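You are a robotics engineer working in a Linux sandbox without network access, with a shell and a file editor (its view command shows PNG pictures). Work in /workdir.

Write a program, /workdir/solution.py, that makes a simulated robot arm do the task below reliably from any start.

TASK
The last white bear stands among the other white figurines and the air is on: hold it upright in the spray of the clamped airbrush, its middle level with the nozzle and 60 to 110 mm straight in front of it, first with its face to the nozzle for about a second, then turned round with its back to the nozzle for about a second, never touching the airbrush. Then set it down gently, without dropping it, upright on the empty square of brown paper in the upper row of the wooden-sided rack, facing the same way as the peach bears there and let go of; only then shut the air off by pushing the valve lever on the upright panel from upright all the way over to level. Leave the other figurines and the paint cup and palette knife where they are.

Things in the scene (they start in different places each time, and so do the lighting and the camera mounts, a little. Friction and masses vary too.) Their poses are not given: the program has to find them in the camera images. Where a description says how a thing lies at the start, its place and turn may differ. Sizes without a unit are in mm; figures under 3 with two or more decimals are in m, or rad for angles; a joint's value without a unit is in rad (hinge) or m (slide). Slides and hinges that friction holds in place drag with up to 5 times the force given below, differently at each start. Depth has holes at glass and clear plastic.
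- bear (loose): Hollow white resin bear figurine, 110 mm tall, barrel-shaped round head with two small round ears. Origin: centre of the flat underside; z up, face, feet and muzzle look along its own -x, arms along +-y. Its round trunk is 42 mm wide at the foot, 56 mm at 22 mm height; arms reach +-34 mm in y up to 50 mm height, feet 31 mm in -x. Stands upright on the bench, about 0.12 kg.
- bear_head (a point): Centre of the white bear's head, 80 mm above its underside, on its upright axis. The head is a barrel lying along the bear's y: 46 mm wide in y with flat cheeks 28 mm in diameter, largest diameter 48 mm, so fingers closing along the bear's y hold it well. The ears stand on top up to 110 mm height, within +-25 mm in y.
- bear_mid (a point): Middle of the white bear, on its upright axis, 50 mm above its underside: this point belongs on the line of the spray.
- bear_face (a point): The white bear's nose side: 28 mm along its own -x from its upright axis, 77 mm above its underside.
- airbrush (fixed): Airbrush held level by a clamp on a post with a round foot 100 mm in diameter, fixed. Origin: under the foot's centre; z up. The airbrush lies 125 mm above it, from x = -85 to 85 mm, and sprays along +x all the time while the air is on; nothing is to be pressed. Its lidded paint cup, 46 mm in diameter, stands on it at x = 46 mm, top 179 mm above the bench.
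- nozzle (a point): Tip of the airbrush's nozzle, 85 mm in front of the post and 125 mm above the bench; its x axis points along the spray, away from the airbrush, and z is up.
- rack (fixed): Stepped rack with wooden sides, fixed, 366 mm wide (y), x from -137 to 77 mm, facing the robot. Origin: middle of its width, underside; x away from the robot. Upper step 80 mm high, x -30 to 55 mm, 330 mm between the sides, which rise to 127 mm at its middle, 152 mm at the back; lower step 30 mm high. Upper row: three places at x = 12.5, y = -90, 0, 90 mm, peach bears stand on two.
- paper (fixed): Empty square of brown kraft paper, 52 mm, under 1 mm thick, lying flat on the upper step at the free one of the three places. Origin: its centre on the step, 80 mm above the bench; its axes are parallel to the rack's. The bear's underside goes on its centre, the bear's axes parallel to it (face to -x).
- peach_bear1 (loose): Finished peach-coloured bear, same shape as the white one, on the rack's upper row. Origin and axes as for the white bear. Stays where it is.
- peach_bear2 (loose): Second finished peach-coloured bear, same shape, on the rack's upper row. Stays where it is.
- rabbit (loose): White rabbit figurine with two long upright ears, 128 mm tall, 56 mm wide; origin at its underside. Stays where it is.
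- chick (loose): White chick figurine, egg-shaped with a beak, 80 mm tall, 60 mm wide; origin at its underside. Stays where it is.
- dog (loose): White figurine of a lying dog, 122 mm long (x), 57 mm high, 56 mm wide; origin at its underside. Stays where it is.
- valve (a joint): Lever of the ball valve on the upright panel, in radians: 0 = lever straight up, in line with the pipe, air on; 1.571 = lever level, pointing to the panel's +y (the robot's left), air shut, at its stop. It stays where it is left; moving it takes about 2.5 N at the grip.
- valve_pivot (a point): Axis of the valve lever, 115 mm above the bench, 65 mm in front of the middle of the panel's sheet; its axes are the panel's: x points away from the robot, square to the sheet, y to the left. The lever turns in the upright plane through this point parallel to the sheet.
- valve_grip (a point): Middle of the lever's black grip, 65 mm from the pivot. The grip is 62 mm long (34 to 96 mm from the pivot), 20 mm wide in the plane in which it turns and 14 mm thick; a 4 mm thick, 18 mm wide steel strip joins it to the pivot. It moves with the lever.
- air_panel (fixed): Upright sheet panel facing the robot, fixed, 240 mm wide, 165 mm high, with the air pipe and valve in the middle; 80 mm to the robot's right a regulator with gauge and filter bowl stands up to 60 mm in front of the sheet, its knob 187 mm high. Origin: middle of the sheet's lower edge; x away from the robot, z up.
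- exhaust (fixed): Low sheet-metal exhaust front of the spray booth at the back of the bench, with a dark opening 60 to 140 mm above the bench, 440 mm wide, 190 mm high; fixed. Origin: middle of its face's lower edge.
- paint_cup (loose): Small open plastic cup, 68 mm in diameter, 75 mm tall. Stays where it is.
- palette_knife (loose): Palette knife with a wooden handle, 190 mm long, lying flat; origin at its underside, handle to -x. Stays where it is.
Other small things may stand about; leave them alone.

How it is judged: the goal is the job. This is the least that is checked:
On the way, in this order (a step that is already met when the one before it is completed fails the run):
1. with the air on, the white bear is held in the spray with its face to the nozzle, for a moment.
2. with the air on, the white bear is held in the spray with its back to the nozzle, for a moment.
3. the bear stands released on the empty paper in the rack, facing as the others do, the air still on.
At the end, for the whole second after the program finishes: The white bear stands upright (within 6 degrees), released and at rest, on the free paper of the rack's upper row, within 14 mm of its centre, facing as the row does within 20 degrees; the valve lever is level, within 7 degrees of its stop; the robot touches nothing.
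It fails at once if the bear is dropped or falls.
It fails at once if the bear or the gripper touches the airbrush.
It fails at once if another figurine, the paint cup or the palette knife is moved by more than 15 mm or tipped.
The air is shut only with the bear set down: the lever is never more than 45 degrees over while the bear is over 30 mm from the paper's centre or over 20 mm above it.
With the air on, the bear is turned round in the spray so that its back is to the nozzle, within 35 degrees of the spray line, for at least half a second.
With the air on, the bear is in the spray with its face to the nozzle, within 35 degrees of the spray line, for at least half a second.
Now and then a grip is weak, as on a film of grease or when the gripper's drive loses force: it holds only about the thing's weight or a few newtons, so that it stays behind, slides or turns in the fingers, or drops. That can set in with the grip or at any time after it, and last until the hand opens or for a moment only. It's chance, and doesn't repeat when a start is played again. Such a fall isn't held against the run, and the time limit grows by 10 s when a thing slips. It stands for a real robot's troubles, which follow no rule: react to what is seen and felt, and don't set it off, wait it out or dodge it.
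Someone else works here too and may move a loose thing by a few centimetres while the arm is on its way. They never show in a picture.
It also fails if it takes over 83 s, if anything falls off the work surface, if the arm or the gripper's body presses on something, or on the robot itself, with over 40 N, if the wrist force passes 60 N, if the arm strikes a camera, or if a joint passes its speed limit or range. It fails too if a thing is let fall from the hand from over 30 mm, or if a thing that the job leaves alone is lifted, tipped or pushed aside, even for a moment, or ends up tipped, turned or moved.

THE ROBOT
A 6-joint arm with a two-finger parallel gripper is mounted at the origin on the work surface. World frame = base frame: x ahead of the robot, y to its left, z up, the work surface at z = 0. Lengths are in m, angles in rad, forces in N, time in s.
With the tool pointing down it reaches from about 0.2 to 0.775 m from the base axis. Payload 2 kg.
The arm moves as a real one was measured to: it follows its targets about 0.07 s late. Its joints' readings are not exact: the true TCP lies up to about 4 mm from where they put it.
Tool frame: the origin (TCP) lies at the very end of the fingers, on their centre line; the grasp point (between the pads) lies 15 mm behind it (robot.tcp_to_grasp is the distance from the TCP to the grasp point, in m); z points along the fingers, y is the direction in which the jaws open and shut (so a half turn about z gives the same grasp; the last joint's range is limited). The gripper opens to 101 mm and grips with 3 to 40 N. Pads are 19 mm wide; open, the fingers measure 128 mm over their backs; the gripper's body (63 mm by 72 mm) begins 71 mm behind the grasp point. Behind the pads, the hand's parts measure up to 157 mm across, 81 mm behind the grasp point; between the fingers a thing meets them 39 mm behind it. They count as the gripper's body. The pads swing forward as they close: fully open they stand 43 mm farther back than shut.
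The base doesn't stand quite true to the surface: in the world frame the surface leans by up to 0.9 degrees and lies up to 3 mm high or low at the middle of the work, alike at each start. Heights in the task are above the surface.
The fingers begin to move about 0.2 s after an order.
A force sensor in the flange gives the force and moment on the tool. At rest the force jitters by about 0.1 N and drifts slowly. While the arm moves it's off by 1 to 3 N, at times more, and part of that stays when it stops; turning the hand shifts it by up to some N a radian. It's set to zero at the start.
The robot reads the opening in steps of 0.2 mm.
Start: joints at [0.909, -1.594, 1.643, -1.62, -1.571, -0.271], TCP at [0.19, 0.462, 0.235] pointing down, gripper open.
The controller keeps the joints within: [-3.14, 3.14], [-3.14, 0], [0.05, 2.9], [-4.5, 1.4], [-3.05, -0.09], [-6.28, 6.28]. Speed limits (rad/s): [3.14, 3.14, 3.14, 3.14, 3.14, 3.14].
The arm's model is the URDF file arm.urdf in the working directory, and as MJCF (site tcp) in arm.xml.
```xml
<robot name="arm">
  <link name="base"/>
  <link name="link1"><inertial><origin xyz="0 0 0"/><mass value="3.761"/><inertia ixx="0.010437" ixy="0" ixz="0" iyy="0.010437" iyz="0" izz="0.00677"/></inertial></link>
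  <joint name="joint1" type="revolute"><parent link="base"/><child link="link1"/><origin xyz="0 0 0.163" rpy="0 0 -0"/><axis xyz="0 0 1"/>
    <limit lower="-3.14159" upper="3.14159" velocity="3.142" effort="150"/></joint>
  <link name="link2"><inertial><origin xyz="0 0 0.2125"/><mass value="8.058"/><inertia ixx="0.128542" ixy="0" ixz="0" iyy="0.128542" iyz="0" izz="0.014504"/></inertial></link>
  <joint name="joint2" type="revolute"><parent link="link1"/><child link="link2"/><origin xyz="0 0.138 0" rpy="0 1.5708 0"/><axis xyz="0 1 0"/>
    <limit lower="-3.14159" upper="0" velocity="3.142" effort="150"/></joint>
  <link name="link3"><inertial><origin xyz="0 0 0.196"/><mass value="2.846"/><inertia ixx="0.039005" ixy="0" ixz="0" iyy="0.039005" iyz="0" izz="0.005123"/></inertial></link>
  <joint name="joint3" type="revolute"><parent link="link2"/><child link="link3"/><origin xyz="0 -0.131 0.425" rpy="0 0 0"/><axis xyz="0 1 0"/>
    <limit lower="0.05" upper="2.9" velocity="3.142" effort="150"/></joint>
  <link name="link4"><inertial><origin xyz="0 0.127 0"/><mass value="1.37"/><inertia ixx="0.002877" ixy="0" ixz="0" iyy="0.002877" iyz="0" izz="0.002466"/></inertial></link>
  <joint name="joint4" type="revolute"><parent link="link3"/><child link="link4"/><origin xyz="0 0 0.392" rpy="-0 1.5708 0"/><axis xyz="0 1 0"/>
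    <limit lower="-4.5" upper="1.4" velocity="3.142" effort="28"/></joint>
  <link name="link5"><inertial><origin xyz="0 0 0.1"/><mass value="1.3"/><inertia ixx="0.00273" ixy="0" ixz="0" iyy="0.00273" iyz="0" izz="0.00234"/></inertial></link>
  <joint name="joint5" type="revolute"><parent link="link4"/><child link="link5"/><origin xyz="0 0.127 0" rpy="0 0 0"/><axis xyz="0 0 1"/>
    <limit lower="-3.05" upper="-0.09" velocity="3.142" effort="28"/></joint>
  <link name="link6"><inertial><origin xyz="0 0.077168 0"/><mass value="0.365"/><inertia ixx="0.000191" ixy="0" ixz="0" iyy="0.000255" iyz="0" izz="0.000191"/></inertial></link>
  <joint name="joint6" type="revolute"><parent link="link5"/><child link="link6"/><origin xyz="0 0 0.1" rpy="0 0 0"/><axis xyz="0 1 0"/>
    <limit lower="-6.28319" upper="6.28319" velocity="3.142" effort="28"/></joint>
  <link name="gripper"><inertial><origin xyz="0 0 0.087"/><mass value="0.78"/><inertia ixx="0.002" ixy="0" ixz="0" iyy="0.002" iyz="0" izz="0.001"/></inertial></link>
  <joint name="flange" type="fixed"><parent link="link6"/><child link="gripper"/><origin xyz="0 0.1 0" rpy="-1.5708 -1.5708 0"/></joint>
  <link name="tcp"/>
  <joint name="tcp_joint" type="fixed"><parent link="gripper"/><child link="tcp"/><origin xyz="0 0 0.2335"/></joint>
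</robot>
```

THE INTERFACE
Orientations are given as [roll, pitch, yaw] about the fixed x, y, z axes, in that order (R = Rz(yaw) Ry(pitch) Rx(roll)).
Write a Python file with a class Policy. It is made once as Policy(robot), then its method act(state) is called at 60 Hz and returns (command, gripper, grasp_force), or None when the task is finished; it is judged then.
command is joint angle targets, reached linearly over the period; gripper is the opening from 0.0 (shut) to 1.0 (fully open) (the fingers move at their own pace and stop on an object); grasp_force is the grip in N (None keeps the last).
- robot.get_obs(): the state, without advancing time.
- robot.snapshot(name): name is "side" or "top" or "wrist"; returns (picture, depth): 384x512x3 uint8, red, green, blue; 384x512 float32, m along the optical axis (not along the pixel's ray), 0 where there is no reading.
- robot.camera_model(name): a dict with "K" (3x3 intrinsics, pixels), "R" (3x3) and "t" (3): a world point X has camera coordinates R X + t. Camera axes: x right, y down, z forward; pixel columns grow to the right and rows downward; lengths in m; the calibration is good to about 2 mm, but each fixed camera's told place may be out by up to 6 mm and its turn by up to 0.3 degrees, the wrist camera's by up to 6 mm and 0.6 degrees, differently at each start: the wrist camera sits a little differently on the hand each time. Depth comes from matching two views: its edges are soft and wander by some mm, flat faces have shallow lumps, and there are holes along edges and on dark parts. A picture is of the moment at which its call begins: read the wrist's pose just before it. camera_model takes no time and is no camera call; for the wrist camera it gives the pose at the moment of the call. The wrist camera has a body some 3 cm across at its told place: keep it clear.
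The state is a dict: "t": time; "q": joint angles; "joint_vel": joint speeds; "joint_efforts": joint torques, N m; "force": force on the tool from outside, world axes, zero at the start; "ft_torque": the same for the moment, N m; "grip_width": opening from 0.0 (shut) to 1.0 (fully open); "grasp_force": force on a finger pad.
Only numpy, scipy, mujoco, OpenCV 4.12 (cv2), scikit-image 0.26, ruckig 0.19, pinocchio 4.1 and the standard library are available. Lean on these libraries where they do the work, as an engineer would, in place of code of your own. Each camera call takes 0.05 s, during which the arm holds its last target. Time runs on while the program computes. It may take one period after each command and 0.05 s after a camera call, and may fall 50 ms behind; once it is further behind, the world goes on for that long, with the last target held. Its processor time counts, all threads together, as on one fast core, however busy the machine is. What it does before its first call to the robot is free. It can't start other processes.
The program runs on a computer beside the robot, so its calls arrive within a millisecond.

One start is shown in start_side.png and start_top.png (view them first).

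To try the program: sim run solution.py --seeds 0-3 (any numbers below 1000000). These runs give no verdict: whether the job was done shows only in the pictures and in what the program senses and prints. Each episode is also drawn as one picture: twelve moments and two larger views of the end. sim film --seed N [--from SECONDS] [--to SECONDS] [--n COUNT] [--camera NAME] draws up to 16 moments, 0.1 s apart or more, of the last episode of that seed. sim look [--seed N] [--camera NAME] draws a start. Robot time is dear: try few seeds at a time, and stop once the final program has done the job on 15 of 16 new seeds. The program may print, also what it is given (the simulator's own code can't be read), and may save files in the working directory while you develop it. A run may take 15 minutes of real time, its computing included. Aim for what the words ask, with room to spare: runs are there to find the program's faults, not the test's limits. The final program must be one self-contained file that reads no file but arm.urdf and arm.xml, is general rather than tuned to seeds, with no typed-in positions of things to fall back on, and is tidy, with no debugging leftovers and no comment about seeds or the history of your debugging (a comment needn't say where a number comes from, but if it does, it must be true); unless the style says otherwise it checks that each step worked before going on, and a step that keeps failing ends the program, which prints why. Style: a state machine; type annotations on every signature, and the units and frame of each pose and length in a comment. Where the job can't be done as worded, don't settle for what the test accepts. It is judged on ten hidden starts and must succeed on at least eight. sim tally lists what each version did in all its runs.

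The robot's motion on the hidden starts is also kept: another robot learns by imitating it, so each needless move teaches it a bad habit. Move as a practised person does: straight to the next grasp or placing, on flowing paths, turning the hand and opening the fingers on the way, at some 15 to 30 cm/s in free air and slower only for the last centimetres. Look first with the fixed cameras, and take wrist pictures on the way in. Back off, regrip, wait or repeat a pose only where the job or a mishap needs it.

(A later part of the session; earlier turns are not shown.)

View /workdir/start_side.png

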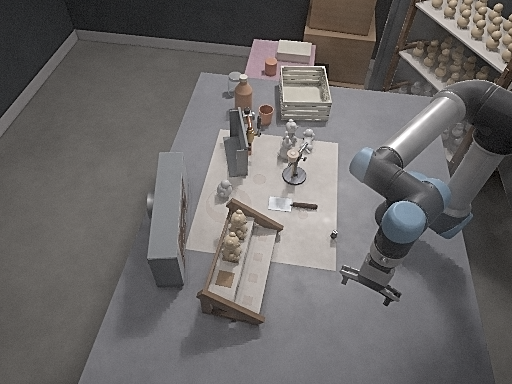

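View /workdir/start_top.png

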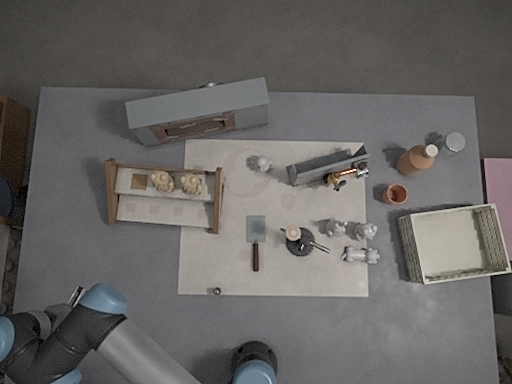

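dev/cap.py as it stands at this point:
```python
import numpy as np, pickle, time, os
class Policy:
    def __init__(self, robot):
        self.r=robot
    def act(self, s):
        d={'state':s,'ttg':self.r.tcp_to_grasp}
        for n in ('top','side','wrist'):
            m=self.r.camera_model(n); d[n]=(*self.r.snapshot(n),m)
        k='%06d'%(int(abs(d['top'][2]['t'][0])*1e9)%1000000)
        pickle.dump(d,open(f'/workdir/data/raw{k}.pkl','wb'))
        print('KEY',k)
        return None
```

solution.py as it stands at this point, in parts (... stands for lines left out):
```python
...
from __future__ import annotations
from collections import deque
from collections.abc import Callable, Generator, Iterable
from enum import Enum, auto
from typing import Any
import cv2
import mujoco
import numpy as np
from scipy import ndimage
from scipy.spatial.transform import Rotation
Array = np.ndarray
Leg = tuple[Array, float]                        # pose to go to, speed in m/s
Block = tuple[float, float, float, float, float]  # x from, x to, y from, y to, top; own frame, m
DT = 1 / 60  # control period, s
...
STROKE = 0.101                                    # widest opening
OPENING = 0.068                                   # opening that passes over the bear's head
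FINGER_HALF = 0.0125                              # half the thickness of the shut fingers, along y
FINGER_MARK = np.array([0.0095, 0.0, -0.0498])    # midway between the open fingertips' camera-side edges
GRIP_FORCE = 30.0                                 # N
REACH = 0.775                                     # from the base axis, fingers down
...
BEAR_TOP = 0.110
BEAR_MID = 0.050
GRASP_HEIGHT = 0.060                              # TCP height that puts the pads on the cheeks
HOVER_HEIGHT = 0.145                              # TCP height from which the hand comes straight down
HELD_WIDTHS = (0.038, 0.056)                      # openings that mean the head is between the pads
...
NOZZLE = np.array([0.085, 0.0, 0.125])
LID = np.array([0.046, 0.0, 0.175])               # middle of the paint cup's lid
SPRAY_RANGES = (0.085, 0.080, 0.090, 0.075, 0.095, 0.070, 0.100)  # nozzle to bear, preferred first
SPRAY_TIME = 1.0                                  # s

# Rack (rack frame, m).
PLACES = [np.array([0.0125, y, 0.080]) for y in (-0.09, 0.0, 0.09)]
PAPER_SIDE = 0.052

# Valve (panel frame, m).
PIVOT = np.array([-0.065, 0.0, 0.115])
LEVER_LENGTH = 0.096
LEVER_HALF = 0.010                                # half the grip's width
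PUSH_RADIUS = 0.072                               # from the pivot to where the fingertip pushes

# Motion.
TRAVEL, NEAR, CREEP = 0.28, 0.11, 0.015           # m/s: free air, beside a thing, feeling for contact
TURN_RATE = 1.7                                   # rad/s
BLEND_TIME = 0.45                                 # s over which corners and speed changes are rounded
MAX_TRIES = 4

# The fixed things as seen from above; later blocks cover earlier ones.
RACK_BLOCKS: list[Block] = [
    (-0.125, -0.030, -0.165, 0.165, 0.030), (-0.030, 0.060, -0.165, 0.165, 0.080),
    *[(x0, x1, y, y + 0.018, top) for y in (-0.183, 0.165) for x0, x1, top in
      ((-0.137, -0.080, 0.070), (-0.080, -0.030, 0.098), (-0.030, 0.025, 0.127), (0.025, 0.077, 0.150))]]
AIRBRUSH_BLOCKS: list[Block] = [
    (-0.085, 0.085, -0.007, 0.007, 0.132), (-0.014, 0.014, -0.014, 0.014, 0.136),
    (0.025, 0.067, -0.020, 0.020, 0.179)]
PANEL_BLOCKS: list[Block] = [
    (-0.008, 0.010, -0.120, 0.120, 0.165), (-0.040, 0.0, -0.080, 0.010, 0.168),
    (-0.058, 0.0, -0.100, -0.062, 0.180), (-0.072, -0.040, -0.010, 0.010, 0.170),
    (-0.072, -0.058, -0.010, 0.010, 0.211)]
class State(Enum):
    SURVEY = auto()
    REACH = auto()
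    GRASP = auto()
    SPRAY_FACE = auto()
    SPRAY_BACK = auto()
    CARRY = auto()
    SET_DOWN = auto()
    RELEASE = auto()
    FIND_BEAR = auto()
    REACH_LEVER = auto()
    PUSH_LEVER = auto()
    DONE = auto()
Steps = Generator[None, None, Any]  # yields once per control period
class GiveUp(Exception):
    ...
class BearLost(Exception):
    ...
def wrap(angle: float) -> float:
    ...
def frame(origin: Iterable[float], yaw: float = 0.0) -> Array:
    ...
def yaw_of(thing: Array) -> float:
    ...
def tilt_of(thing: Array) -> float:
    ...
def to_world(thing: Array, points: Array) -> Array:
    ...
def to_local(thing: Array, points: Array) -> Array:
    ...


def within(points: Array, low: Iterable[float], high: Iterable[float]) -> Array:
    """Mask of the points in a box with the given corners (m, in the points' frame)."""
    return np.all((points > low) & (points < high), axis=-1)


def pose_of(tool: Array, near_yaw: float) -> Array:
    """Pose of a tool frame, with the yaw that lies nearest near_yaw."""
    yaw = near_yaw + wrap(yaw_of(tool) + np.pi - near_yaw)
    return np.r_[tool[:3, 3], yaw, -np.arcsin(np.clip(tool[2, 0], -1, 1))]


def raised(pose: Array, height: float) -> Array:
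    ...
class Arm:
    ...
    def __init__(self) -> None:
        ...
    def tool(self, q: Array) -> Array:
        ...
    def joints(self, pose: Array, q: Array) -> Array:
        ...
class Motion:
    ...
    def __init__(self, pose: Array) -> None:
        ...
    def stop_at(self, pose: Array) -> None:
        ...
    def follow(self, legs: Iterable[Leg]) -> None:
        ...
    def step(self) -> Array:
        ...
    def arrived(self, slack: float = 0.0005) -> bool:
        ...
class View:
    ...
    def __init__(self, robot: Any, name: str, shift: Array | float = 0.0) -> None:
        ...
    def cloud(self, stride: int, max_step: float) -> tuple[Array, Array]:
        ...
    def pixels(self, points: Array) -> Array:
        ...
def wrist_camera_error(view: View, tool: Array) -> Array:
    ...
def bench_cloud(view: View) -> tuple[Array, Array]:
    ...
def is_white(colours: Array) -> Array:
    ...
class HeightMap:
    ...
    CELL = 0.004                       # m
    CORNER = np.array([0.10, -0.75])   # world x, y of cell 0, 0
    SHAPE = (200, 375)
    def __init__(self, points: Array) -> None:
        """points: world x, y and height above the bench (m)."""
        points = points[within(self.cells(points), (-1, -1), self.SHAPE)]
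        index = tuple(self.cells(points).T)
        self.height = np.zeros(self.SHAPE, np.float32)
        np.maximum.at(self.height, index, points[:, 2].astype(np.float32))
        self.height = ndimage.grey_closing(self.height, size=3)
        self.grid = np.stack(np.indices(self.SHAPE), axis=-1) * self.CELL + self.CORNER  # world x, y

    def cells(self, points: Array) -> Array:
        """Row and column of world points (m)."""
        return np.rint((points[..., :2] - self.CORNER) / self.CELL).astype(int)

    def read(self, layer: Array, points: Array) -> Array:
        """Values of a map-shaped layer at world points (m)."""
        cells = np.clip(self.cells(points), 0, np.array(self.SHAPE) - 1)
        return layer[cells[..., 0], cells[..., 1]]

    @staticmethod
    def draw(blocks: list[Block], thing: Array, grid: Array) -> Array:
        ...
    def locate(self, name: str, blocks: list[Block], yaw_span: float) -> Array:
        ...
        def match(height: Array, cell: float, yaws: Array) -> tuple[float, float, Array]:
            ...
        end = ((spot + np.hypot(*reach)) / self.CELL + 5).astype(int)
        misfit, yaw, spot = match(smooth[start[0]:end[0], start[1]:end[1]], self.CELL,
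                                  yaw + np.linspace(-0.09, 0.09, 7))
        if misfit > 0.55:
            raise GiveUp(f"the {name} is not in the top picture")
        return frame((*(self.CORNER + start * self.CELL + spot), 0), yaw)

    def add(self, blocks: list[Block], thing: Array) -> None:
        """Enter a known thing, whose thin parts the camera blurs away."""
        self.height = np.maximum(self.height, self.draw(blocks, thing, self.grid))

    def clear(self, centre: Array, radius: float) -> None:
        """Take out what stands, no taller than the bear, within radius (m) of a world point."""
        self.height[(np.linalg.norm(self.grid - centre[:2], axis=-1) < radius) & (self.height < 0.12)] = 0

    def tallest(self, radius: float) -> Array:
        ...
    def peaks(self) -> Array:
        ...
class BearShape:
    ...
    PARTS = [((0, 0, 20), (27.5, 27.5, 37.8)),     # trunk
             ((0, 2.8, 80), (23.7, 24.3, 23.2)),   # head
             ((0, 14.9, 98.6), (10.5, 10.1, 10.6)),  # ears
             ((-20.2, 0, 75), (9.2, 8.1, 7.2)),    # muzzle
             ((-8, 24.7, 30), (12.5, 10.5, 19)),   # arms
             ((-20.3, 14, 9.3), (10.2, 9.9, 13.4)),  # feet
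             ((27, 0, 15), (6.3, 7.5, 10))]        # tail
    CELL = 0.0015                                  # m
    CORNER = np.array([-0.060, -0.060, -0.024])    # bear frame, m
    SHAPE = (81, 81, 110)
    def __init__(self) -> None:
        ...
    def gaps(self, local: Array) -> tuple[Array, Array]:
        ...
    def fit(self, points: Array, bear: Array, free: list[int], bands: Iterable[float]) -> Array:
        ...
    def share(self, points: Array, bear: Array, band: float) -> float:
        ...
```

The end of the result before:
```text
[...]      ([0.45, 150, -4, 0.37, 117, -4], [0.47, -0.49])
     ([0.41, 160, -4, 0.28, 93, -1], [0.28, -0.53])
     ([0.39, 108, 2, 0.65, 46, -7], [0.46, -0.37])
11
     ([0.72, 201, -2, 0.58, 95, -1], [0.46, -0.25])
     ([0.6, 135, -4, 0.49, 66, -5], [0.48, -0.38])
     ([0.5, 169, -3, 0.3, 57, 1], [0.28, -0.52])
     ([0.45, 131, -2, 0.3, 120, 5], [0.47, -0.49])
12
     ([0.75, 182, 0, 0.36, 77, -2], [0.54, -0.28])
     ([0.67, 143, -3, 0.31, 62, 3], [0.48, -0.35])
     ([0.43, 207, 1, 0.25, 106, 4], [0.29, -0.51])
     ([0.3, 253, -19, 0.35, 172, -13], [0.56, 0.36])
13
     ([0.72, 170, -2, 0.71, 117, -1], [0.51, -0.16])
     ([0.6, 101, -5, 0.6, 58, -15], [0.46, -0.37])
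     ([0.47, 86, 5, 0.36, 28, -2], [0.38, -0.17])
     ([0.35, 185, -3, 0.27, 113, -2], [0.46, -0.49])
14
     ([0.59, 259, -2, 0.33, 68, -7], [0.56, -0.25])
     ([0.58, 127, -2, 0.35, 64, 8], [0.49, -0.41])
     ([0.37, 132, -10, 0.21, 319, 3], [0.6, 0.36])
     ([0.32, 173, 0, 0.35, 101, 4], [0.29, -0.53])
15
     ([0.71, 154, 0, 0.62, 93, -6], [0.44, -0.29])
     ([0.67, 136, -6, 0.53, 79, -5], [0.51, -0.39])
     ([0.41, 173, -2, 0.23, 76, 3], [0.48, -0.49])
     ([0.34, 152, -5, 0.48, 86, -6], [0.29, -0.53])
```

```bash
cd /workdir; cat >> solution.py <<'E'

    def rank(self, spots: Array, clouds: list[Array]) -> list[Array]:
        """Bear frames at the spots (world x, y, m), the most bear-like head in the fixed cameras' clouds first."""
        found = []
        for spot in spots:
            score, bears = 0.0, []
            for cloud in clouds:
                head = cloud[(np.linalg.norm(cloud[:, :2] - spot, axis=1) < 0.045) & (cloud[:, 2] > 0.06)]
                if len(head) > 20:
                    bears.append(self.fit(head, frame((*spot, 0)), [0, 1, 2], (0.008, 0.005, 0.004, 0.004)))
                    score += len(head) * self.share(head, bears[-1], 0.004) ** 2
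            if bears:
                found.append((score, bears[0]))
        return [bear for _, bear in sorted(found, key=lambda item: -item[0])]

    def around(self, points: Array, bear: Array, count: int) -> Array:
        """About count of the points (m) that lie in the room a bear would take up, its very foot left out."""
        local = to_local(bear, points)
        return thinned(points[(np.hypot(local[:, 0], local[:, 1]) < 0.04) & (np.abs(local[:, 2] - 0.068) < 0.056)], count)

    def matches(self, points: Array, bear: Array) -> bool:
        """Whether wrist-camera points (m) show a bear, both ears included, at this frame."""
        near = self.around(points, bear, 1000)
        local = to_local(bear, near)
        ears = min(np.sum((local[:, 2] > 0.1) & (side * local[:, 1] > 0.008)) for side in (1, -1))
        return len(near) > 150 and ears > 5 and self.share(near, bear, 0.0025) > 0.72

    def track(self, points: Array, bear: Array, free: list[int]) -> Array | None:
        """The bear's frame, if wrist-camera points (m) show it close to the given one."""
        for bands in ((0.008, 0.005, 0.003), (0.003, 0.002, 0.002, 0.0015)):
            bear = self.fit(self.around(points, bear, 700), bear, free, bands)
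        return bear if self.matches(points, bear) else None

    def search(self, points: Array, foot: Array) -> Array | None:
        """Frame of a bear that stands, turned any way, within 9 cm of foot (world, m) in wrist-camera points."""
        tops = points[within(points - foot, (-0.09, -0.09, 0.085), (0.09, 0.09, 0.128))]
        for _ in range(3):
            if len(tops) < 60:
                break
            centre = tops[np.argmin(np.linalg.norm(tops[:, :2] - foot[:2], axis=1))]
            for _ in range(4):
                head = np.linalg.norm(tops[:, :2] - centre[:2], axis=1) < 0.032
                centre = tops[head].mean(axis=0)
            origin = (*centre[:2], np.percentile(tops[head, 2], 98) - BEAR_TOP)
            sample = self.around(points, frame(origin), 350)
            fits = [self.fit(sample, frame(origin, yaw), STANDING, (0.005, 0.004, 0.003, 0.002, 0.002))
                    for yaw in np.arange(8) * np.pi / 4]
            bear = self.track(points, max(fits, key=lambda fit: self.share(sample, fit, 0.002)), STANDING)
            if bear is not None:
                return bear
            tops = tops[~head]
        return None


def measure_airbrush(points: Array, guess: Array) -> Array | None:
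    """The airbrush's frame from its lid and tail in wrist-camera points (m) near the guessed frame."""
    local = to_local(guess, points)
    lid = points[within(local - LID, (-0.04, -0.04, -0.018), (0.04, 0.04, 0.018))]
    tail = points[within(local, (-0.08, -0.022, 0.12), (-0.035, 0.022, 0.145))]
    if len(lid) < 100 or len(tail) < 15:
        return None
    level = np.median(lid[:, 2])
    centre, radius = cv2.minEnclosingCircle(lid[np.abs(lid[:, 2] - level) < 0.003, :2].astype(np.float32) * 1000)
    ahead = np.array(centre) / 1000 - tail[:, :2].mean(axis=0)
    airbrush = frame((*np.array(centre) / 1000, level), np.arctan2(ahead[1], ahead[0])) @ frame(-LID)
    return airbrush if 18 < radius < 27 and abs(wrap(yaw_of(airbrush) - yaw_of(guess))) < 0.2 else None


def measure_paper(view: View, points: Array, guess: Array) -> Array | None:
    """The paper's frame from a wrist picture and its points (m), if the whole square shows near the guessed frame."""
    step = points[within(to_local(guess, points), (-0.035, -0.04, -0.018), (0.035, 0.04, 0.018))]
    if len(step) < 200:
        return None
    plane = frame((*guess[:2, 3], np.median(step[:, 2])), yaw_of(guess))
    half = 55  # the step is resampled in 1 mm cells this far round the guess; columns along x, rows along y
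    rows, cols = np.indices((2 * half + 1,) * 2) - half
    grid = to_world(plane, np.dstack([cols, rows, 0 * rows]) / 1000)
    pixels = view.pixels(grid).astype(np.float32)
    depth = cv2.remap(cv2.medianBlur(view.depth, 3), pixels, None, cv2.INTER_NEAREST)
    level = np.abs(depth - (grid - view.origin) @ view.R[2]) < 0.007
    colour = cv2.GaussianBlur(cv2.remap(view.rgb, pixels, None, cv2.INTER_LINEAR), (3, 3), 0)
    saturation = cv2.cvtColor(colour, cv2.COLOR_RGB2HSV)[..., 1]
    threshold = cv2.threshold(saturation[level], 0, 1, cv2.THRESH_OTSU)[0]
    brown = cv2.morphologyEx((level & (saturation > threshold)).astype(np.uint8), cv2.MORPH_OPEN, np.ones((7, 7)))
    for outline in cv2.findContours(brown, cv2.RETR_EXTERNAL, cv2.CHAIN_APPROX_NONE)[0]:
        (x, y), sides, degrees = cv2.minAreaRect(outline)
        if np.abs(np.array(sides) / 1000 - PAPER_SIDE).max() < 0.005 and cv2.contourArea(outline) > 0.8 * np.prod(sides):
            return plane @ frame(((x - half) / 1000, (y - half) / 1000, 0), np.radians((degrees + 45) % 90 - 45))
    return None


def measure_panel(points: Array, guess: Array) -> Array | None:
    """The panel's frame from its sheet and upright lever in wrist-camera points (m) near the guessed frame."""
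    local = to_local(guess, points)
    tip = points[within(local - PIVOT, (-0.022, -0.035, 0.07), (0.022, 0.035, 0.12))]
    sheet = points[within(local, (-0.018, -0.05, 0.04), (0.02, 0.105, 0.145))]
    if len(tip) < 40 or len(sheet) < 200:
        return None
    dx, dy = cv2.fitLine(thinned(sheet, 500)[:, :2].astype(np.float32) * 1000, cv2.DIST_L1, 0, 0.1, 0.01)[:2, 0]
    yaw = float(np.arctan(-dx / dy))
    end = tip[tip[:, 2] > np.percentile(tip[:, 2], 97) - 0.003]
    middle = to_local(frame(end[0], yaw), end)
    centre = to_world(frame(end[0], yaw), np.percentile(middle, [5, 95], axis=0).mean(axis=0))
    panel = frame((*centre[:2], np.median(end[:, 2]) - LEVER_LENGTH), yaw) @ frame(-PIVOT)
    return panel if abs(yaw - yaw_of(guess)) < 0.15 and abs(panel[2, 3] - guess[2, 3]) < 0.015 else None


def measure_lever(points: Array, panel: Array) -> float | None:
    """The lever's angle from upright, read off the grip's trailing side in wrist-camera points (m)."""
    local = to_local(panel, points) - PIVOT
    radius = np.hypot(local[:, 1], local[:, 2])
    grip = within(local, (-0.009, -0.02, -0.014), (0.009, 0.1, 0.1)) & (radius > 0.045) & (radius < 0.09)
    if grip.sum() < 30:
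        return None
    return float(np.percentile(np.arctan2(local[grip, 1], local[grip, 2]) + np.arcsin(LEVER_HALF / radius[grip]), 25))


# ---------------------------------------------------------------- routes

def taut(lengths: Array, heights: Array) -> Array:
    """Heights (m) of a string pulled taut over a profile that is sampled at increasing lengths (m)."""
    hull: list[int] = []
    for k in range(len(lengths)):
        while len(hull) > 1 and ((heights[hull[-1]] - heights[hull[-2]]) * (lengths[k] - lengths[hull[-2]])
                                 <= (heights[k] - heights[hull[-2]]) * (lengths[hull[-1]] - lengths[hull[-2]])):
            hull.pop()
        hull.append(k)
    return np.interp(lengths, lengths[hull], heights[hull])


def route(start: Array, goal: Array, lift: float, floor: Callable[[Array], Array]) -> list[Leg]:
    """Short way between two poses that first rises by lift (m) and bows round or over what is in the way.

    floor gives the lowest safe TCP height (world z, m) at world x, y. The last leg ends at or above the goal.
    """
    share = np.linspace(0, 1, 25)
    line = start + np.outer(share, goal - start)
    line[:, 3:] = start[3:] + np.outer(np.minimum(share / 0.85, 1), goal[3:] - start[3:])
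    sideways = np.array([start[1] - goal[1], goal[0] - start[0]])
    best, lowest = line, np.inf
    for bow in (0, 0.1, -0.1, 0.2, -0.2, 0.32, -0.32, 0.45, -0.45):
        path = line.copy()
        path[:, :2] += np.outer(4 * bow * share * (1 - share), sideways)
        heights = floor(path[:, :2])
        heights[[0, -1]] = np.maximum(heights[[0, -1]], [start[2] + lift, goal[2]])
        path[:, 2] = taut(share, heights)
        steps = np.diff(np.vstack([start, path, goal])[:, :3], axis=0)
        cost = np.linalg.norm(steps, axis=1).sum() + 0.5 * np.abs(steps[:, 2]).sum()
        if cost < lowest - 0.005:
            best, lowest = path, cost
    return [(pose, TRAVEL) for pose in best]


# ---------------------------------------------------------------- the job

class Policy:
    """State machine; each state is a generator that yields once per period and returns the next state."""

    def __init__(self, robot: Any) -> None:
        cv2.setNumThreads(1)
        self.robot = robot
        self.arm = Arm()
        self.shape = BearShape()
        self.steps = self.run()
        self.opening = STROKE                    # ordered finger gap, m
        self.forces: deque[Array] = deque(maxlen=24)  # latest readings, world axes, N
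        self.camera_error = np.zeros(3)          # tool frame, m
        self.bench = 0.0                         # world z of the bench, m
        self.bear = np.eye(4)                    # the bear's frame where it last stood
        self.others: list[Array] = []            # frames of further things that might be the bear
        self.held: Array | None = None           # the bear's frame in the tool frame while it is held
        self.airbrush = self.paper = self.panel = np.eye(4)  # frames, set by the survey
        self.airbrush_seen = self.paper_seen = False         # whether the wrist camera has measured them
        self.lever = 0.0                         # angle from upright
        self.to_spray = [State.SPRAY_FACE, State.SPRAY_BACK]
        self.failures: dict[str, int] = {}

    def act(self, state: dict[str, Any]) -> tuple[Array, float, float] | None:
        """One control period."""
        self.state = state
        self.tool = self.arm.tool(state["q"])
        self.width = state["grip_width"] * STROKE
        self.forces.append(np.asarray(state["force"]))
        try:
            next(self.steps)
        except StopIteration:
            return None
        except GiveUp as reason:
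            print(f"Giving up: {reason}.")
            return None
        self.q = self.arm.joints(self.motion.step(), self.q)
        return self.q, self.opening / STROKE, GRIP_FORCE

    def run(self) -> Steps:
        """Go through the states until the job is done."""
        handlers = {
            State.SURVEY: self.survey, State.REACH: self.reach, State.GRASP: self.grasp,
            State.SPRAY_FACE: self.spray, State.SPRAY_BACK: self.spray, State.CARRY: self.carry,
            State.SET_DOWN: self.set_down, State.RELEASE: self.release, State.FIND_BEAR: self.find_bear,
            State.REACH_LEVER: self.reach_lever, State.PUSH_LEVER: self.push_lever}
        self.q = np.array(self.state["q"])
        self.motion = Motion(pose_of(self.tool, self.q[0] - self.q[5]))
        self.phase = State.SURVEY
        while self.phase is not State.DONE:
            try:
                self.phase = yield from handlers[self.phase]()
            except BearLost:
                self.failed("the bear slipped out of the fingers")
                self.phase = State.FIND_BEAR
        print("Done: the bear is sprayed and racked, and the air is off.")

    # ------------------------------------------------------------ helpers

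    def failed(self, what: str) -> None:
        """Note a mishap; end the program if it keeps happening."""
        self.failures[what] = self.failures.get(what, 0) + 1
        print(f"{self.state['t']:.1f} s: {what}.")
        if self.failures[what] >= MAX_TRIES:
            raise GiveUp(f"{what}, {MAX_TRIES} times")

    def until(self, condition: Callable[[], bool], timeout: float = np.inf) -> Steps:
        """Let the motion run until the condition holds (True) or timeout (s) passes (False), minding the grip."""
        end = self.state["t"] + timeout
        while not condition():
            if self.state["t"] >= end:
                return False
            yield
            if self.held is not None and self.width < HELD_WIDTHS[0]:
                raise BearLost
        return True

    def pause(self, time: float) -> Steps:
        """Let time (s) pass."""
        yield from self.until(lambda: False, time)

    def halt(self) -> None:
        """Stop where the arm is now."""
        self.motion.stop_at(pose_of(self.tool, self.motion.command[3]))

    def distance(self, point: Array) -> float:
        """Level distance (m) from the TCP to a world point."""
        return float(np.linalg.norm(self.tool[:2, 3] - point[:2]))

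    def force(self, newest: int = 3) -> Array:
        """Mean of the newest force readings (world axes, N)."""
        return np.mean(list(self.forces)[-newest:], axis=0)

    def force_rise(self) -> Array:
        """Change of the force (world axes, N) over the last third of a second."""
        return self.force(2) - np.mean(list(self.forces)[:10], axis=0)

    def in_view(self, points: Array, max_range: float) -> bool:
        """Whether world points (m) lie within max_range (m) in the part of the wrist picture above the fingers."""
        model = self.robot.camera_model("wrist")
        image = (points @ model["R"].T + model["t"]) @ model["K"].T
        return bool(np.all(within(image / image[:, 2:], (45, 25, 0), (467, 250, 2)) & (image[:, 2] < max_range)))

    def look(self) -> tuple[View, Array, Array]:
        """Take a wrist picture; returns it, its world points (m) other than the hand's, and the white ones."""
        self.tool = self.arm.tool(self.robot.get_obs()["q"])
        view = View(self.robot, "wrist", self.tool[:3, :3] @ self.camera_error)
        points, colours = view.cloud(2, 0.01)
        x, y, z = to_local(self.tool, points).T
        hand = (np.abs(x) < 0.045) & (z < -0.06) | (np.abs(x) < 0.02) & (z < 0.003) & (np.abs(y) > self.width / 2 - 0.003)
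        hand &= np.abs(y) < 0.085
        return view, points[~hand], points[~hand & is_white(colours)]

    def note_obstacles(self, points: Array) -> None:
        """Enter wrist-camera points (world, m) in the height map."""
        self.map.insert(points[points[:, 2] > self.bench + 0.04] - [0, 0, self.bench])

    def set_floor(self, parts: list[tuple[float, float]]) -> None:
        """Work out the lowest safe TCP heights for parts given as radius round the TCP and drop below it (m)."""
        self.floor = np.max([self.map.tallest(radius) + drop for radius, drop in parts], axis=0)

    def way_to(self, goal: Array, lift: float = 0.0) -> list[Leg]:
        """Legs from the lead pose to above or at the goal pose, clear of everything in the height map."""
        return route(self.motion.lead, goal, lift, lambda xy: self.bench + self.map.read(self.floor, xy))

    def pose_over(self, bear: Array, height: float) -> Array:
        """Pose with the TCP height (m) up the bear's axis, jaws along its y and the camera on the robot's side."""
        yaw = yaw_of(bear) + np.pi * (np.cos(yaw_of(bear)) > 0)
        return np.r_[to_world(bear, np.array([0, 0, height])), np.pi + wrap(yaw - np.pi), 0]

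    def pose_holding(self, bear: Array, near_yaw: float) -> Array:
        """Pose that puts the held bear at the given frame, with the yaw that lies nearest near_yaw."""
        return pose_of(bear @ np.linalg.inv(self.held), near_yaw)

    def check_hold(self, white: Array) -> bool:
        """Measure the bear in the hand from a wrist picture's white points (m); True if it has shifted."""
        bear = self.shape.track(white, self.tool @ self.held, HANGING)
        if bear is None:
            self.failed("the bear is not seen in the fingers")
            return False
        held = np.linalg.inv(self.tool) @ bear
        change = np.linalg.inv(self.held) @ held
        shifted = np.linalg.norm(change[:3, 3]) > 0.003 or tilt_of(change) > 0.04
        if shifted:
            self.held = held
        return shifted

    # ------------------------------------------------------------ states

    def survey(self) -> Steps:
        """Find everything with the fixed cameras and calibrate the wrist camera on the fingertips."""
        self.camera_error = wrist_camera_error(View(self.robot, "wrist"), self.tool)
        points, white = bench_cloud(View(self.robot, "top"))
        side_white = bench_cloud(View(self.robot, "side"))[1]
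        self.map = HeightMap(points)
        rack = self.map.locate("rack", RACK_BLOCKS, 0.75)
        self.airbrush = self.map.locate("airbrush", AIRBRUSH_BLOCKS, np.pi)
        self.panel = self.map.locate("valve panel", PANEL_BLOCKS, 0.75)
        filled = self.map.tallest(0.016)
        self.paper = min((rack @ frame(place) for place in PLACES), key=lambda place: self.map.read(filled, place[:3, 3]))
        if self.map.read(filled, self.paper[:3, 3]) > 0.12:
            raise GiveUp("no place in the rack's upper row is free")
        candidates = self.shape.rank(self.map.peaks(), [white, side_white])
        if not candidates:
            raise GiveUp("no white bear stands on the bench")
        self.bear, *self.others = candidates

        self.map.add(RACK_BLOCKS, rack, 0.0)
        self.map.add(PANEL_BLOCKS, self.panel, 0.005)
        self.map.add(AIRBRUSH_BLOCKS, self.airbrush, 0.012)
        self.set_floor(EMPTY_HAND)
        yield
        return State.REACH

    def reach(self) -> Steps:
        """Go to above the bear, measuring the airbrush and then the bear on the way."""
        self.opening = OPENING
        self.motion.follow(self.way_to(self.pose_over(self.bear, HOVER_HEIGHT)))
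        outline = np.array([[-0.085, 0, 0.125], NOZZLE, LID + [0.025, 0, 0]])

        def close() -> bool:
            near = self.distance(self.bear[:3, 3]) < 0.17
            return self.motion.arrived() or near and self.in_view(to_world(self.bear, BEAR_OUTLINE), 0.5)

        if not self.airbrush_seen:
            yield from self.until(lambda: close() or self.in_view(to_world(self.airbrush, outline), 0.36))
            if not close():
                self.inspect(self.look()[1])
        yield from self.until(close)
        for _ in range(2):
            _, points, white = self.look()
            bear = self.shape.search(white, self.bear[:3, 3])
            yield
            if bear is not None:
                self.bear_moved(bear)
                self.motion.follow(self.way_to(self.pose_over(bear, HOVER_HEIGHT)))
                yield
                self.inspect(points)
                return State.GRASP
            yield from self.until(lambda: self.motion.arrived(0.02))
        self.failed("the thing ahead is not the white bear")
        if not self.others:
            raise GiveUp("the white bear is nowhere to be seen")
        self.bear = self.others.pop(0)
        return State.REACH

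    def inspect(self, points: Array) -> None:
        """Take what a wrist picture's points (m) tell of the airbrush and of obstacles."""
        airbrush = None if self.airbrush_seen else measure_airbrush(points, self.airbrush)
        if airbrush is not None:
            self.airbrush, self.airbrush_seen, self.bench = airbrush, True, airbrush[2, 3]
        self.note_obstacles(points)

    def bear_moved(self, bear: Array) -> None:
        """Adopt a new frame for the standing bear and take its old place out of the height map."""
        self.map.clear(self.bear[:3, 3], 0.042)
        self.bear = bear

    def grasp(self) -> Steps:
        """Come down over the head, with a last look on the way, and close on the cheeks."""
        yield from self.until(lambda: not self.motion.legs)
        self.motion.follow([(self.pose_over(self.bear, HOVER_HEIGHT), TRAVEL), (self.pose_over(self.bear, GRASP_HEIGHT), NEAR)])
        yield from self.until(lambda: self.tool[2, 3] < self.bear[2, 3] + HOVER_HEIGHT)
        white = self.look()[2]
        bear = self.shape.track(white, self.bear, STANDING)
        if bear is None or np.linalg.norm(bear[:3, 3] - self.bear[:3, 3]) > 0.008:
            self.motion.follow([(self.pose_over(self.bear, HOVER_HEIGHT), TRAVEL)])
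            self.failed("the bear is no longer where it was")
            yield from self.until(lambda: not self.motion.legs)
            return State.REACH
        self.bear = bear
        self.motion.follow([(self.pose_over(bear, GRASP_HEIGHT), NEAR)])
        yield from self.until(lambda: self.motion.arrived(0.006) or self.force_rise()[2] > 8)
        if self.motion.arrived(0.006):
            self.opening = 0.0
            self.map.clear(bear[:3, 3], 0.042)
            yield from self.until(self.motion.arrived)
            self.set_floor(FULL_HAND)
            yield from self.until(lambda: self.width < HELD_WIDTHS[1] and self.state["grasp_force"] > GRIP_FORCE / 2, 0.7)
            yield from self.pause(0.05)
            if HELD_WIDTHS[0] < self.width < HELD_WIDTHS[1]:
                self.held = np.linalg.inv(self.tool) @ bear
                self.check_hold(self.look()[2])
                return self.to_spray[0] if self.to_spray else State.CARRY
        self.halt()
        self.failed("the fingers did not close on the bear's head")
        return State.FIND_BEAR

    def spray(self) -> Steps:
        """Hold the bear upright in front of the nozzle, face or back to it, for SPRAY_TIME."""
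        room = ndimage.distance_transform_edt(self.map.height < 0.06) * self.map.CELL
        spots = [self.airbrush @ frame(NOZZLE + [reach, 0, -BEAR_MID]) for reach in SPRAY_RANGES]
        spot = max(spots, key=lambda spot: min(self.map.read(room, spot[:3, 3]), 0.055))
        spot = spot @ frame((0, 0, 0), np.pi * (self.phase is State.SPRAY_BACK))

        # The hand's yaw stays within a half turn of pi, which keeps the last joint inside its range.
        goal = self.pose_holding(spot, np.pi)
        there = self.distance(goal) < 0.02 and abs(self.tool[2, 3] - goal[2]) < 0.02
        self.motion.follow(([] if there else self.way_to(goal, LIFT)) + [(goal, 2 * NEAR)])
        while True:
            yield from self.until(self.motion.arrived)
            yield from self.pause(SPRAY_TIME - 0.1)
            before = self.tool @ self.held
            shifted = self.check_hold(self.look()[2])
            bear = self.tool @ self.held
            off = np.linalg.norm(to_world(bear, np.array([0, 0, BEAR_MID])) - to_world(spot, np.array([0, 0, BEAR_MID])))
            if not shifted or off < 0.007 and tilt_of(bear) < 0.1:
                break
            self.failed("the bear shifted in the fingers while in the spray")
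            self.motion.follow([(self.pose_holding(spot, goal[3]), NEAR)])
        self.to_spray.pop(0)
        return self.to_spray[0] if self.to_spray else State.CARRY

    def carry(self) -> Steps:
        """Take the bear to above the free paper, measuring the paper on the way in."""
        over = self.pose_holding(self.paper @ frame((0, 0, RACK_CLEARANCE)), np.pi)
        self.motion.follow(self.way_to(over, LIFT))

        def paper_shows() -> bool:
            x, y, z = to_local(self.tool, self.paper[:3, 3])
            return self.distance(over) < 0.15 and self.in_view(to_world(self.paper, PAPER_OUTLINE), 0.48)

        while not self.paper_seen:
            yield from self.until(lambda: paper_shows() or self.motion.arrived())
            view, points, _ = self.look()
            paper = measure_paper(view, points, self.paper)
            if paper is not None:
                self.paper, self.paper_seen = paper, True
            elif self.motion.arrived():
                # Move so that the held bear no longer hides the paper from the camera.
                self.failed("the paper is not seen")
                self.motion.follow([(over - np.r_[0.05 * self.tool[:2, 0], 0, 0, 0], NEAR)])
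                yield from self.pause(0.1)
                yield from self.until(self.motion.arrived)
            else:
                yield from self.pause(0.15)
        over = self.pose_holding(self.paper @ frame((0, 0, RACK_CLEARANCE)), np.pi)
        self.motion.follow(self.way_to(over))
        yield from self.until(lambda: not self.motion.legs)
        return State.SET_DOWN

    def set_down(self) -> Steps:
        """Lower the bear between its neighbours and feel for the step."""
        def lower() -> None:
            pose = self.pose_holding(self.paper, self.motion.lead[3])
            above = min(self.motion.lead[2] - pose[2] - 0.01, RACK_CLEARANCE)
            self.motion.follow([(raised(pose, max(above, 0.008)), 2 * NEAR), (raised(pose, 0.035), 2 * NEAR),
                                (raised(pose, 0.008), NEAR), (raised(pose, -0.008), CREEP)][(above < 0.035) * 2:])

        def gap() -> float:
            return (self.tool @ self.held)[2, 3] - self.paper[2, 3]

        lower()
        yield from self.until(lambda: gap() < 0.075)
        if self.check_hold(self.look()[2]):
            lower()
        yield from self.until(lambda: self.motion.arrived() or self.force_rise()[2] > (3.0 if gap() < 0.005 else 7.0))
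        self.halt()
        # A bear that gives way in a weak grip is not felt, so the picture decides whether it stands.
        self.check_hold(self.look()[2])
        bear = self.tool @ self.held
        if gap() < 0.004 and tilt_of(bear) < 0.09 and np.linalg.norm(bear[:2, 3] - self.paper[:2, 3]) < 0.008:
            return State.RELEASE
        self.failed("the bear did not come down squarely on the paper")
        self.motion.follow([(raised(self.motion.lead, 0.015), NEAR),
                            (self.pose_holding(self.paper @ frame((0, 0, 0.02)), self.motion.lead[3]), NEAR)])
        yield from self.until(self.motion.arrived)
        return State.SET_DOWN

    def release(self) -> Steps:
        """Let go, draw the hand up and check that the bear stands as it should."""
        self.bear, self.held = frame((self.tool @ self.held)[:3, 3], yaw_of(self.paper)), None
        self.opening = OPENING
        if not (yield from self.until(lambda: self.width > OPENING - 0.012, 2.0)):
            raise GiveUp("the fingers do not open")
        self.motion.follow([(raised(self.motion.lead, HOVER_HEIGHT - GRASP_HEIGHT), 2 * NEAR)])
        self.set_floor(EMPTY_HAND)
        yield from self.until(lambda: self.tool[2, 3] > self.bear[2, 3] + GRASP_HEIGHT + 0.008)
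        bear = self.shape.track(self.look()[2], self.bear, STANDING)
        if bear is not None:
            error = np.linalg.inv(self.paper) @ bear
            if np.linalg.norm(error[:3, 3]) < 0.009 and abs(yaw_of(error)) < 0.2:
                yield from self.until(lambda: not self.motion.legs)
                return State.REACH_LEVER
        self.failed("the bear does not stand right on the paper")
        return State.FIND_BEAR

    def find_bear(self) -> Steps:
        """After a mishap, open the hand, rise and look for the bear below."""
        self.held = None
        self.opening = OPENING
        self.motion.follow([(raised(self.motion.command, 0.1), TRAVEL)])
        self.set_floor(EMPTY_HAND)
        yield from self.until(self.motion.arrived)
        white = self.look()[2]
        for z in (self.bench, self.paper[2, 3]):
            bear = self.shape.search(white, np.r_[self.tool[:2, 3], z])
            if bear is not None:
                self.bear = bear
                return State.REACH
        raise GiveUp("the bear is not standing below the hand")

    def lever_pose(self, angle: float, gap: float = 0.0) -> Array:
        """Pose with the shut fingertips' edge gap (m) behind the grip of the lever at this angle."""
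        along, ahead = np.array([0, np.sin(angle), np.cos(angle)]), np.array([0, np.cos(angle), -np.sin(angle)])
        tip = PIVOT + PUSH_RADIUS * along - (LEVER_HALF + gap) * ahead - [0, FINGER_HALF, 0]
        return np.r_[to_world(self.panel, tip), np.pi + yaw_of(self.panel), 0]

    def reach_lever(self) -> Steps:
        """Go to above the lever's far side, shutting the fingers and measuring the panel on the way."""
        self.panel[2, 3] = self.bench
        self.motion.follow(self.way_to(raised(self.lever_pose(0, LEVER_GAP), 0.04)))
        yield from self.until(lambda: self.distance(self.bear[:3, 3]) > 0.06)
        self.opening = 0.0
        outline = to_world(self.panel, PIVOT + [[0, 0, LEVER_LENGTH], [0, 0, 0]])
        while True:
            yield from self.until(lambda: self.motion.arrived() or self.in_view(outline, 0.36))
            panel = measure_panel(self.look()[1], self.panel)
            if panel is not None:
                break
            if self.motion.arrived():
                self.failed("the valve lever is not seen")
            yield from self.pause(0.2)
        self.panel = panel
        self.motion.follow(self.way_to(raised(self.lever_pose(0, LEVER_GAP), 0.04)))
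        yield from self.until(lambda: not self.motion.legs)
        return State.PUSH_LEVER

    def push_lever(self) -> Steps:
        """Push the lever along its arc until the stop is felt, lift off and check that it is level."""
        slow, end = np.pi / 2 - 0.1, np.pi / 2 + 0.1
        self.motion.follow([(self.lever_pose(self.lever, LEVER_GAP), 1.5 * NEAR),
                            *((self.lever_pose(angle), NEAR) for angle in np.linspace(min(self.lever, slow), slow, 16)),
                            (self.lever_pose(end), CREEP)])
        idle = self.force(10)
        level = self.lever_pose(slow)[2]
        yield from self.until(lambda: self.motion.arrived() or np.linalg.norm(self.force() - idle) > 32
                              or self.tool[2, 3] < level and self.force_rise()[2] > 6)
        self.halt()
        self.motion.follow([(raised(self.motion.lead, 0.06), 1.5 * NEAR)])
        yield from self.until(self.motion.arrived)
        angle = measure_lever(self.look()[1], self.panel)
        if angle is not None and angle > np.pi / 2 - 0.07:
            return State.DONE
        self.failed("the lever is not level")
        self.lever = self.lever if angle is None else max(angle - 0.05, 0.0)
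        above = self.lever_pose(self.lever, LEVER_GAP)
        self.motion.follow(self.way_to(above))
        yield from self.until(lambda: not self.motion.legs)
        return State.PUSH_LEVER
E
python - <<'E'
t=open('/workdir/solution.py').read()
t=t.replace('''        points = points[within(self.cells(points), (-1, -1), self.SHAPE)]
        index = tuple(self.cells(points).T)
        self.height = np.zeros(self.SHAPE, np.float32)
        np.maximum.at(self.height, index, points[:, 2].astype(np.float32))
''','''        self.height = np.zeros(self.SHAPE, np.float32)
        self.insert(points)
''')
t=t.replace('''    def read(self, layer''','''    def insert(self, points: Array) -> None:
        """Raise the map to points given as world x, y and height above the bench (m)."""
        points = points[within(self.cells(points), (-1, -1), self.SHAPE)]
        np.maximum.at(self.height, tuple(self.cells(points).T), points[:, 2].astype(np.float32))

    def read(self, layer''')
t=t.replace('''thing: Array) -> None:
        """Enter a known thing, whose thin parts the camera blurs away."""
        self.height = np.maximum(self.height, self.draw(blocks, thing, self.grid))''','''thing: Array, margin: float) -> None:
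        """Enter a known thing, widened by margin (m), since the camera blurs its thin parts away."""
        grown = [(x0 - margin, x1 + margin, y0 - margin, y1 + margin, top) for x0, x1, y0, y1, top in blocks]
        self.height = np.maximum(self.height, self.draw(grown, thing, self.grid))''')
t=t.replace('''def pose_of(''','''def thinned(points: Array, count: int) -> Array:
    """An even sample of at most count points."""
    return points[::len(points) // count + 1]


def pose_of(''')
t=t.replace('''between the pads
''','''between the pads
BEAR_OUTLINE = np.array([[0, 0, 0], [0, 0, BEAR_TOP]])
STANDING = [0, 1, 2, 5]                           # ways a standing bear can move: x, y, z, yaw
HANGING = [0, 1, 2, 4, 5]                         # between the pads it can also swing about its y
''')
t=t.replace('''PAPER_SIDE = 0.052
''','''PAPER_SIDE = 0.052
PAPER_OUTLINE = np.array([[x, y, 0] for x in (-0.026, 0.026) for y in (-0.026, 0.026)])
RACK_CLEARANCE = 0.130                            # height over the paper at which the bear clears its neighbours
''')
t=t.replace('''fingertip pushes
''','''fingertip pushes
LEVER_GAP = 0.014                                 # between fingertip and grip before the push
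''')
t=t.replace('''MAX_TRIES = 4
''','''LIFT = 0.035                                      # m the bear rises before it travels
MAX_TRIES = 4

# Room the moving hand needs, margins included: radius round the TCP and drop below it (m).
EMPTY_HAND = [(0.065, 0.025), (0.085, -0.030), (0.130, -0.135)]                # fingers, knuckles, camera
FULL_HAND = [(0.052, GRASP_HEIGHT + 0.028), (0.070, -0.030), (0.130, -0.135)]  # bear, knuckles, camera
''')
open('/workdir/solution.py','w').write(t)
E
cat > dev/tail.py <<'E'

import pickle as _pk, time as _tm
np.set_printoptions(precision=4,suppress=True,linewidth=200)
_P=Policy
def _f(T): return None if T is None else np.r_[T[:3,3]*1e3,np.degrees(yaw_of(T)),np.degrees(tilt_of(T))].round(1)
def _w(name):
    f=globals()[name]
    def g(*a):
        r=f(*a); print('   ',name,_f(r) if isinstance(r,np.ndarray) else r,'guess',_f(a[-1])); return r
    globals()[name]=g
for _n in ('measure_airbrush','measure_paper','measure_panel','measure_lever'): _w(_n)
_m=BearShape.matches
def _mm(s,p,b):
    r=_m(s,p,b); n=s.around(p,b,1000); print('    match',r,_f(b),len(n),round(s.share(n,b,.0025),2) if len(n) else 0); return r
BearShape.matches=_mm
class Policy(_P):
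    def __init__(s,r): s.L=[];s.V=[];s.ph=None;super().__init__(r)
    def look(s):
        r=super().look(); s.V.append((s.state['t'],s.phase.name,r[0].rgb,r[0].depth,r[0].K,r[0].R,r[0].origin,s.tool,s.width,s.held)); return r
    def act(s,st):
        r=super().act(st)
        if s.phase!=s.ph: s.ph=s.phase; print(round(st['t'],2),s.phase.name,'w %.1f f %.1f'%(s.width*1e3,st['grasp_force']),'held',None if s.held is None else (s.held[:3,3]*1e3).round(1))
        s.L.append((st,s.phase.name,s.tool,s.motion.command,s.opening))
        if r is None:
            k='%06d'%(int(abs(s.robot.camera_model('top')['t'][0])*1e9)%1000000);print('KEY',k)
            _pk.dump((s.L,s.V,s.map.height),open(f'/workdir/data/raw{k}.pkl','wb'))
        return r
E
cat > dev/go.sh <<'E'
cd /workdir; cat solution.py dev/tail.py $2 > dev/dbg.py; sim run dev/dbg.py --seeds $1 > dev/run.log; cat dev/run.log >> dev/all.log
python - <<'P'
import re,os
t=open('/workdir/dev/run.log').read()
for b in re.split(r'\n(?=seed \d+:)',t):
    s=re.match(r'seed (\d+):',b);k=re.search(r'KEY (\d+)',b)
    if s and k: os.rename(f'/workdir/data/raw{k[1]}.pkl',f'/workdir/data/run{int(s[1])}.pkl')
P
E
bash dev/go.sh 0; cat dev/run.log
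```

```text
seed 0: ran (21.5 s, 0.28 s of it while the program computed)
  peaks (forces smoothed over 0.04 s; joint_speed as a share of its limit): {'wrist_N': 19.17, 'joint_speed': 0.54}
  printed:
    0.0 SURVEY w 100.9 f 0.0 held None
    0.39 REACH w 100.9 f 0.0 held None
        measure_airbrush [425.3  25.4   6.   59.7   0. ] guess [428.   22.    0.   60.6   0. ]
        match True [ 528.3 -153.4    8.6  -18.     0. ] 584 0.95
    2.88 GRASP w 68.0 f 0.0 held None
        match True [ 529.7 -152.3    8.   -17.6    0. ] 768 0.97
        match True [ 530.2 -152.5    8.1  -17.2    0.3] 892 0.97
    4.54 SPRAY_FACE w 45.4 f 30.5 held [ 0.3  0.  60.2]
        match True [511.3 172.9  81.   59.7   0.4] 871 0.98
    7.42 SPRAY_BACK w 45.4 f 30.0 held [ 0.3  0.  60.2]
        match True [ 510.6  171.6   81.  -120.5    0.4] 869 0.97
    10.57 CARRY w 45.4 f 30.2 held [ 0.3  0.  60.2]
        measure_paper [531.7 413.4  82.6  -1.7   0. ] guess [540.5 421.6  80.   -1.7   0. ]
    12.21 SET_DOWN w 45.4 f 30.0 held [ 0.3  0.  60.2]
        match True [532.2 413.4 156.9  -1.8   0.2] 874 0.97
        match True [532.3 413.3  84.1  -2.2   0.3] 893 0.98
    13.66 RELEASE w 45.4 f 31.0 held None
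        match True [532.5 413.4  84.2  -1.3   0. ] 847 0.97
    14.46 REACH_LEVER w 68.0 f 0.0 held None
        measure_panel [ 654.8 -235.8    9.1    4.     0. ] guess [ 660.  -242.     6.     5.2    0. ]
    16.99 PUSH_LEVER w -0.0 f 0.0 held None
        measure_lever 1.5926629792828277 guess [ 654.8 -235.8    9.1    4.     0. ]
    Done: the bear is sprayed and racked, and the air is off.
    20.09 DONE w -0.0 f 0.0 held None
    KEY 793089
seed 0 drawn, picture: /workdir/pics/film_18_0.png
1 run
```

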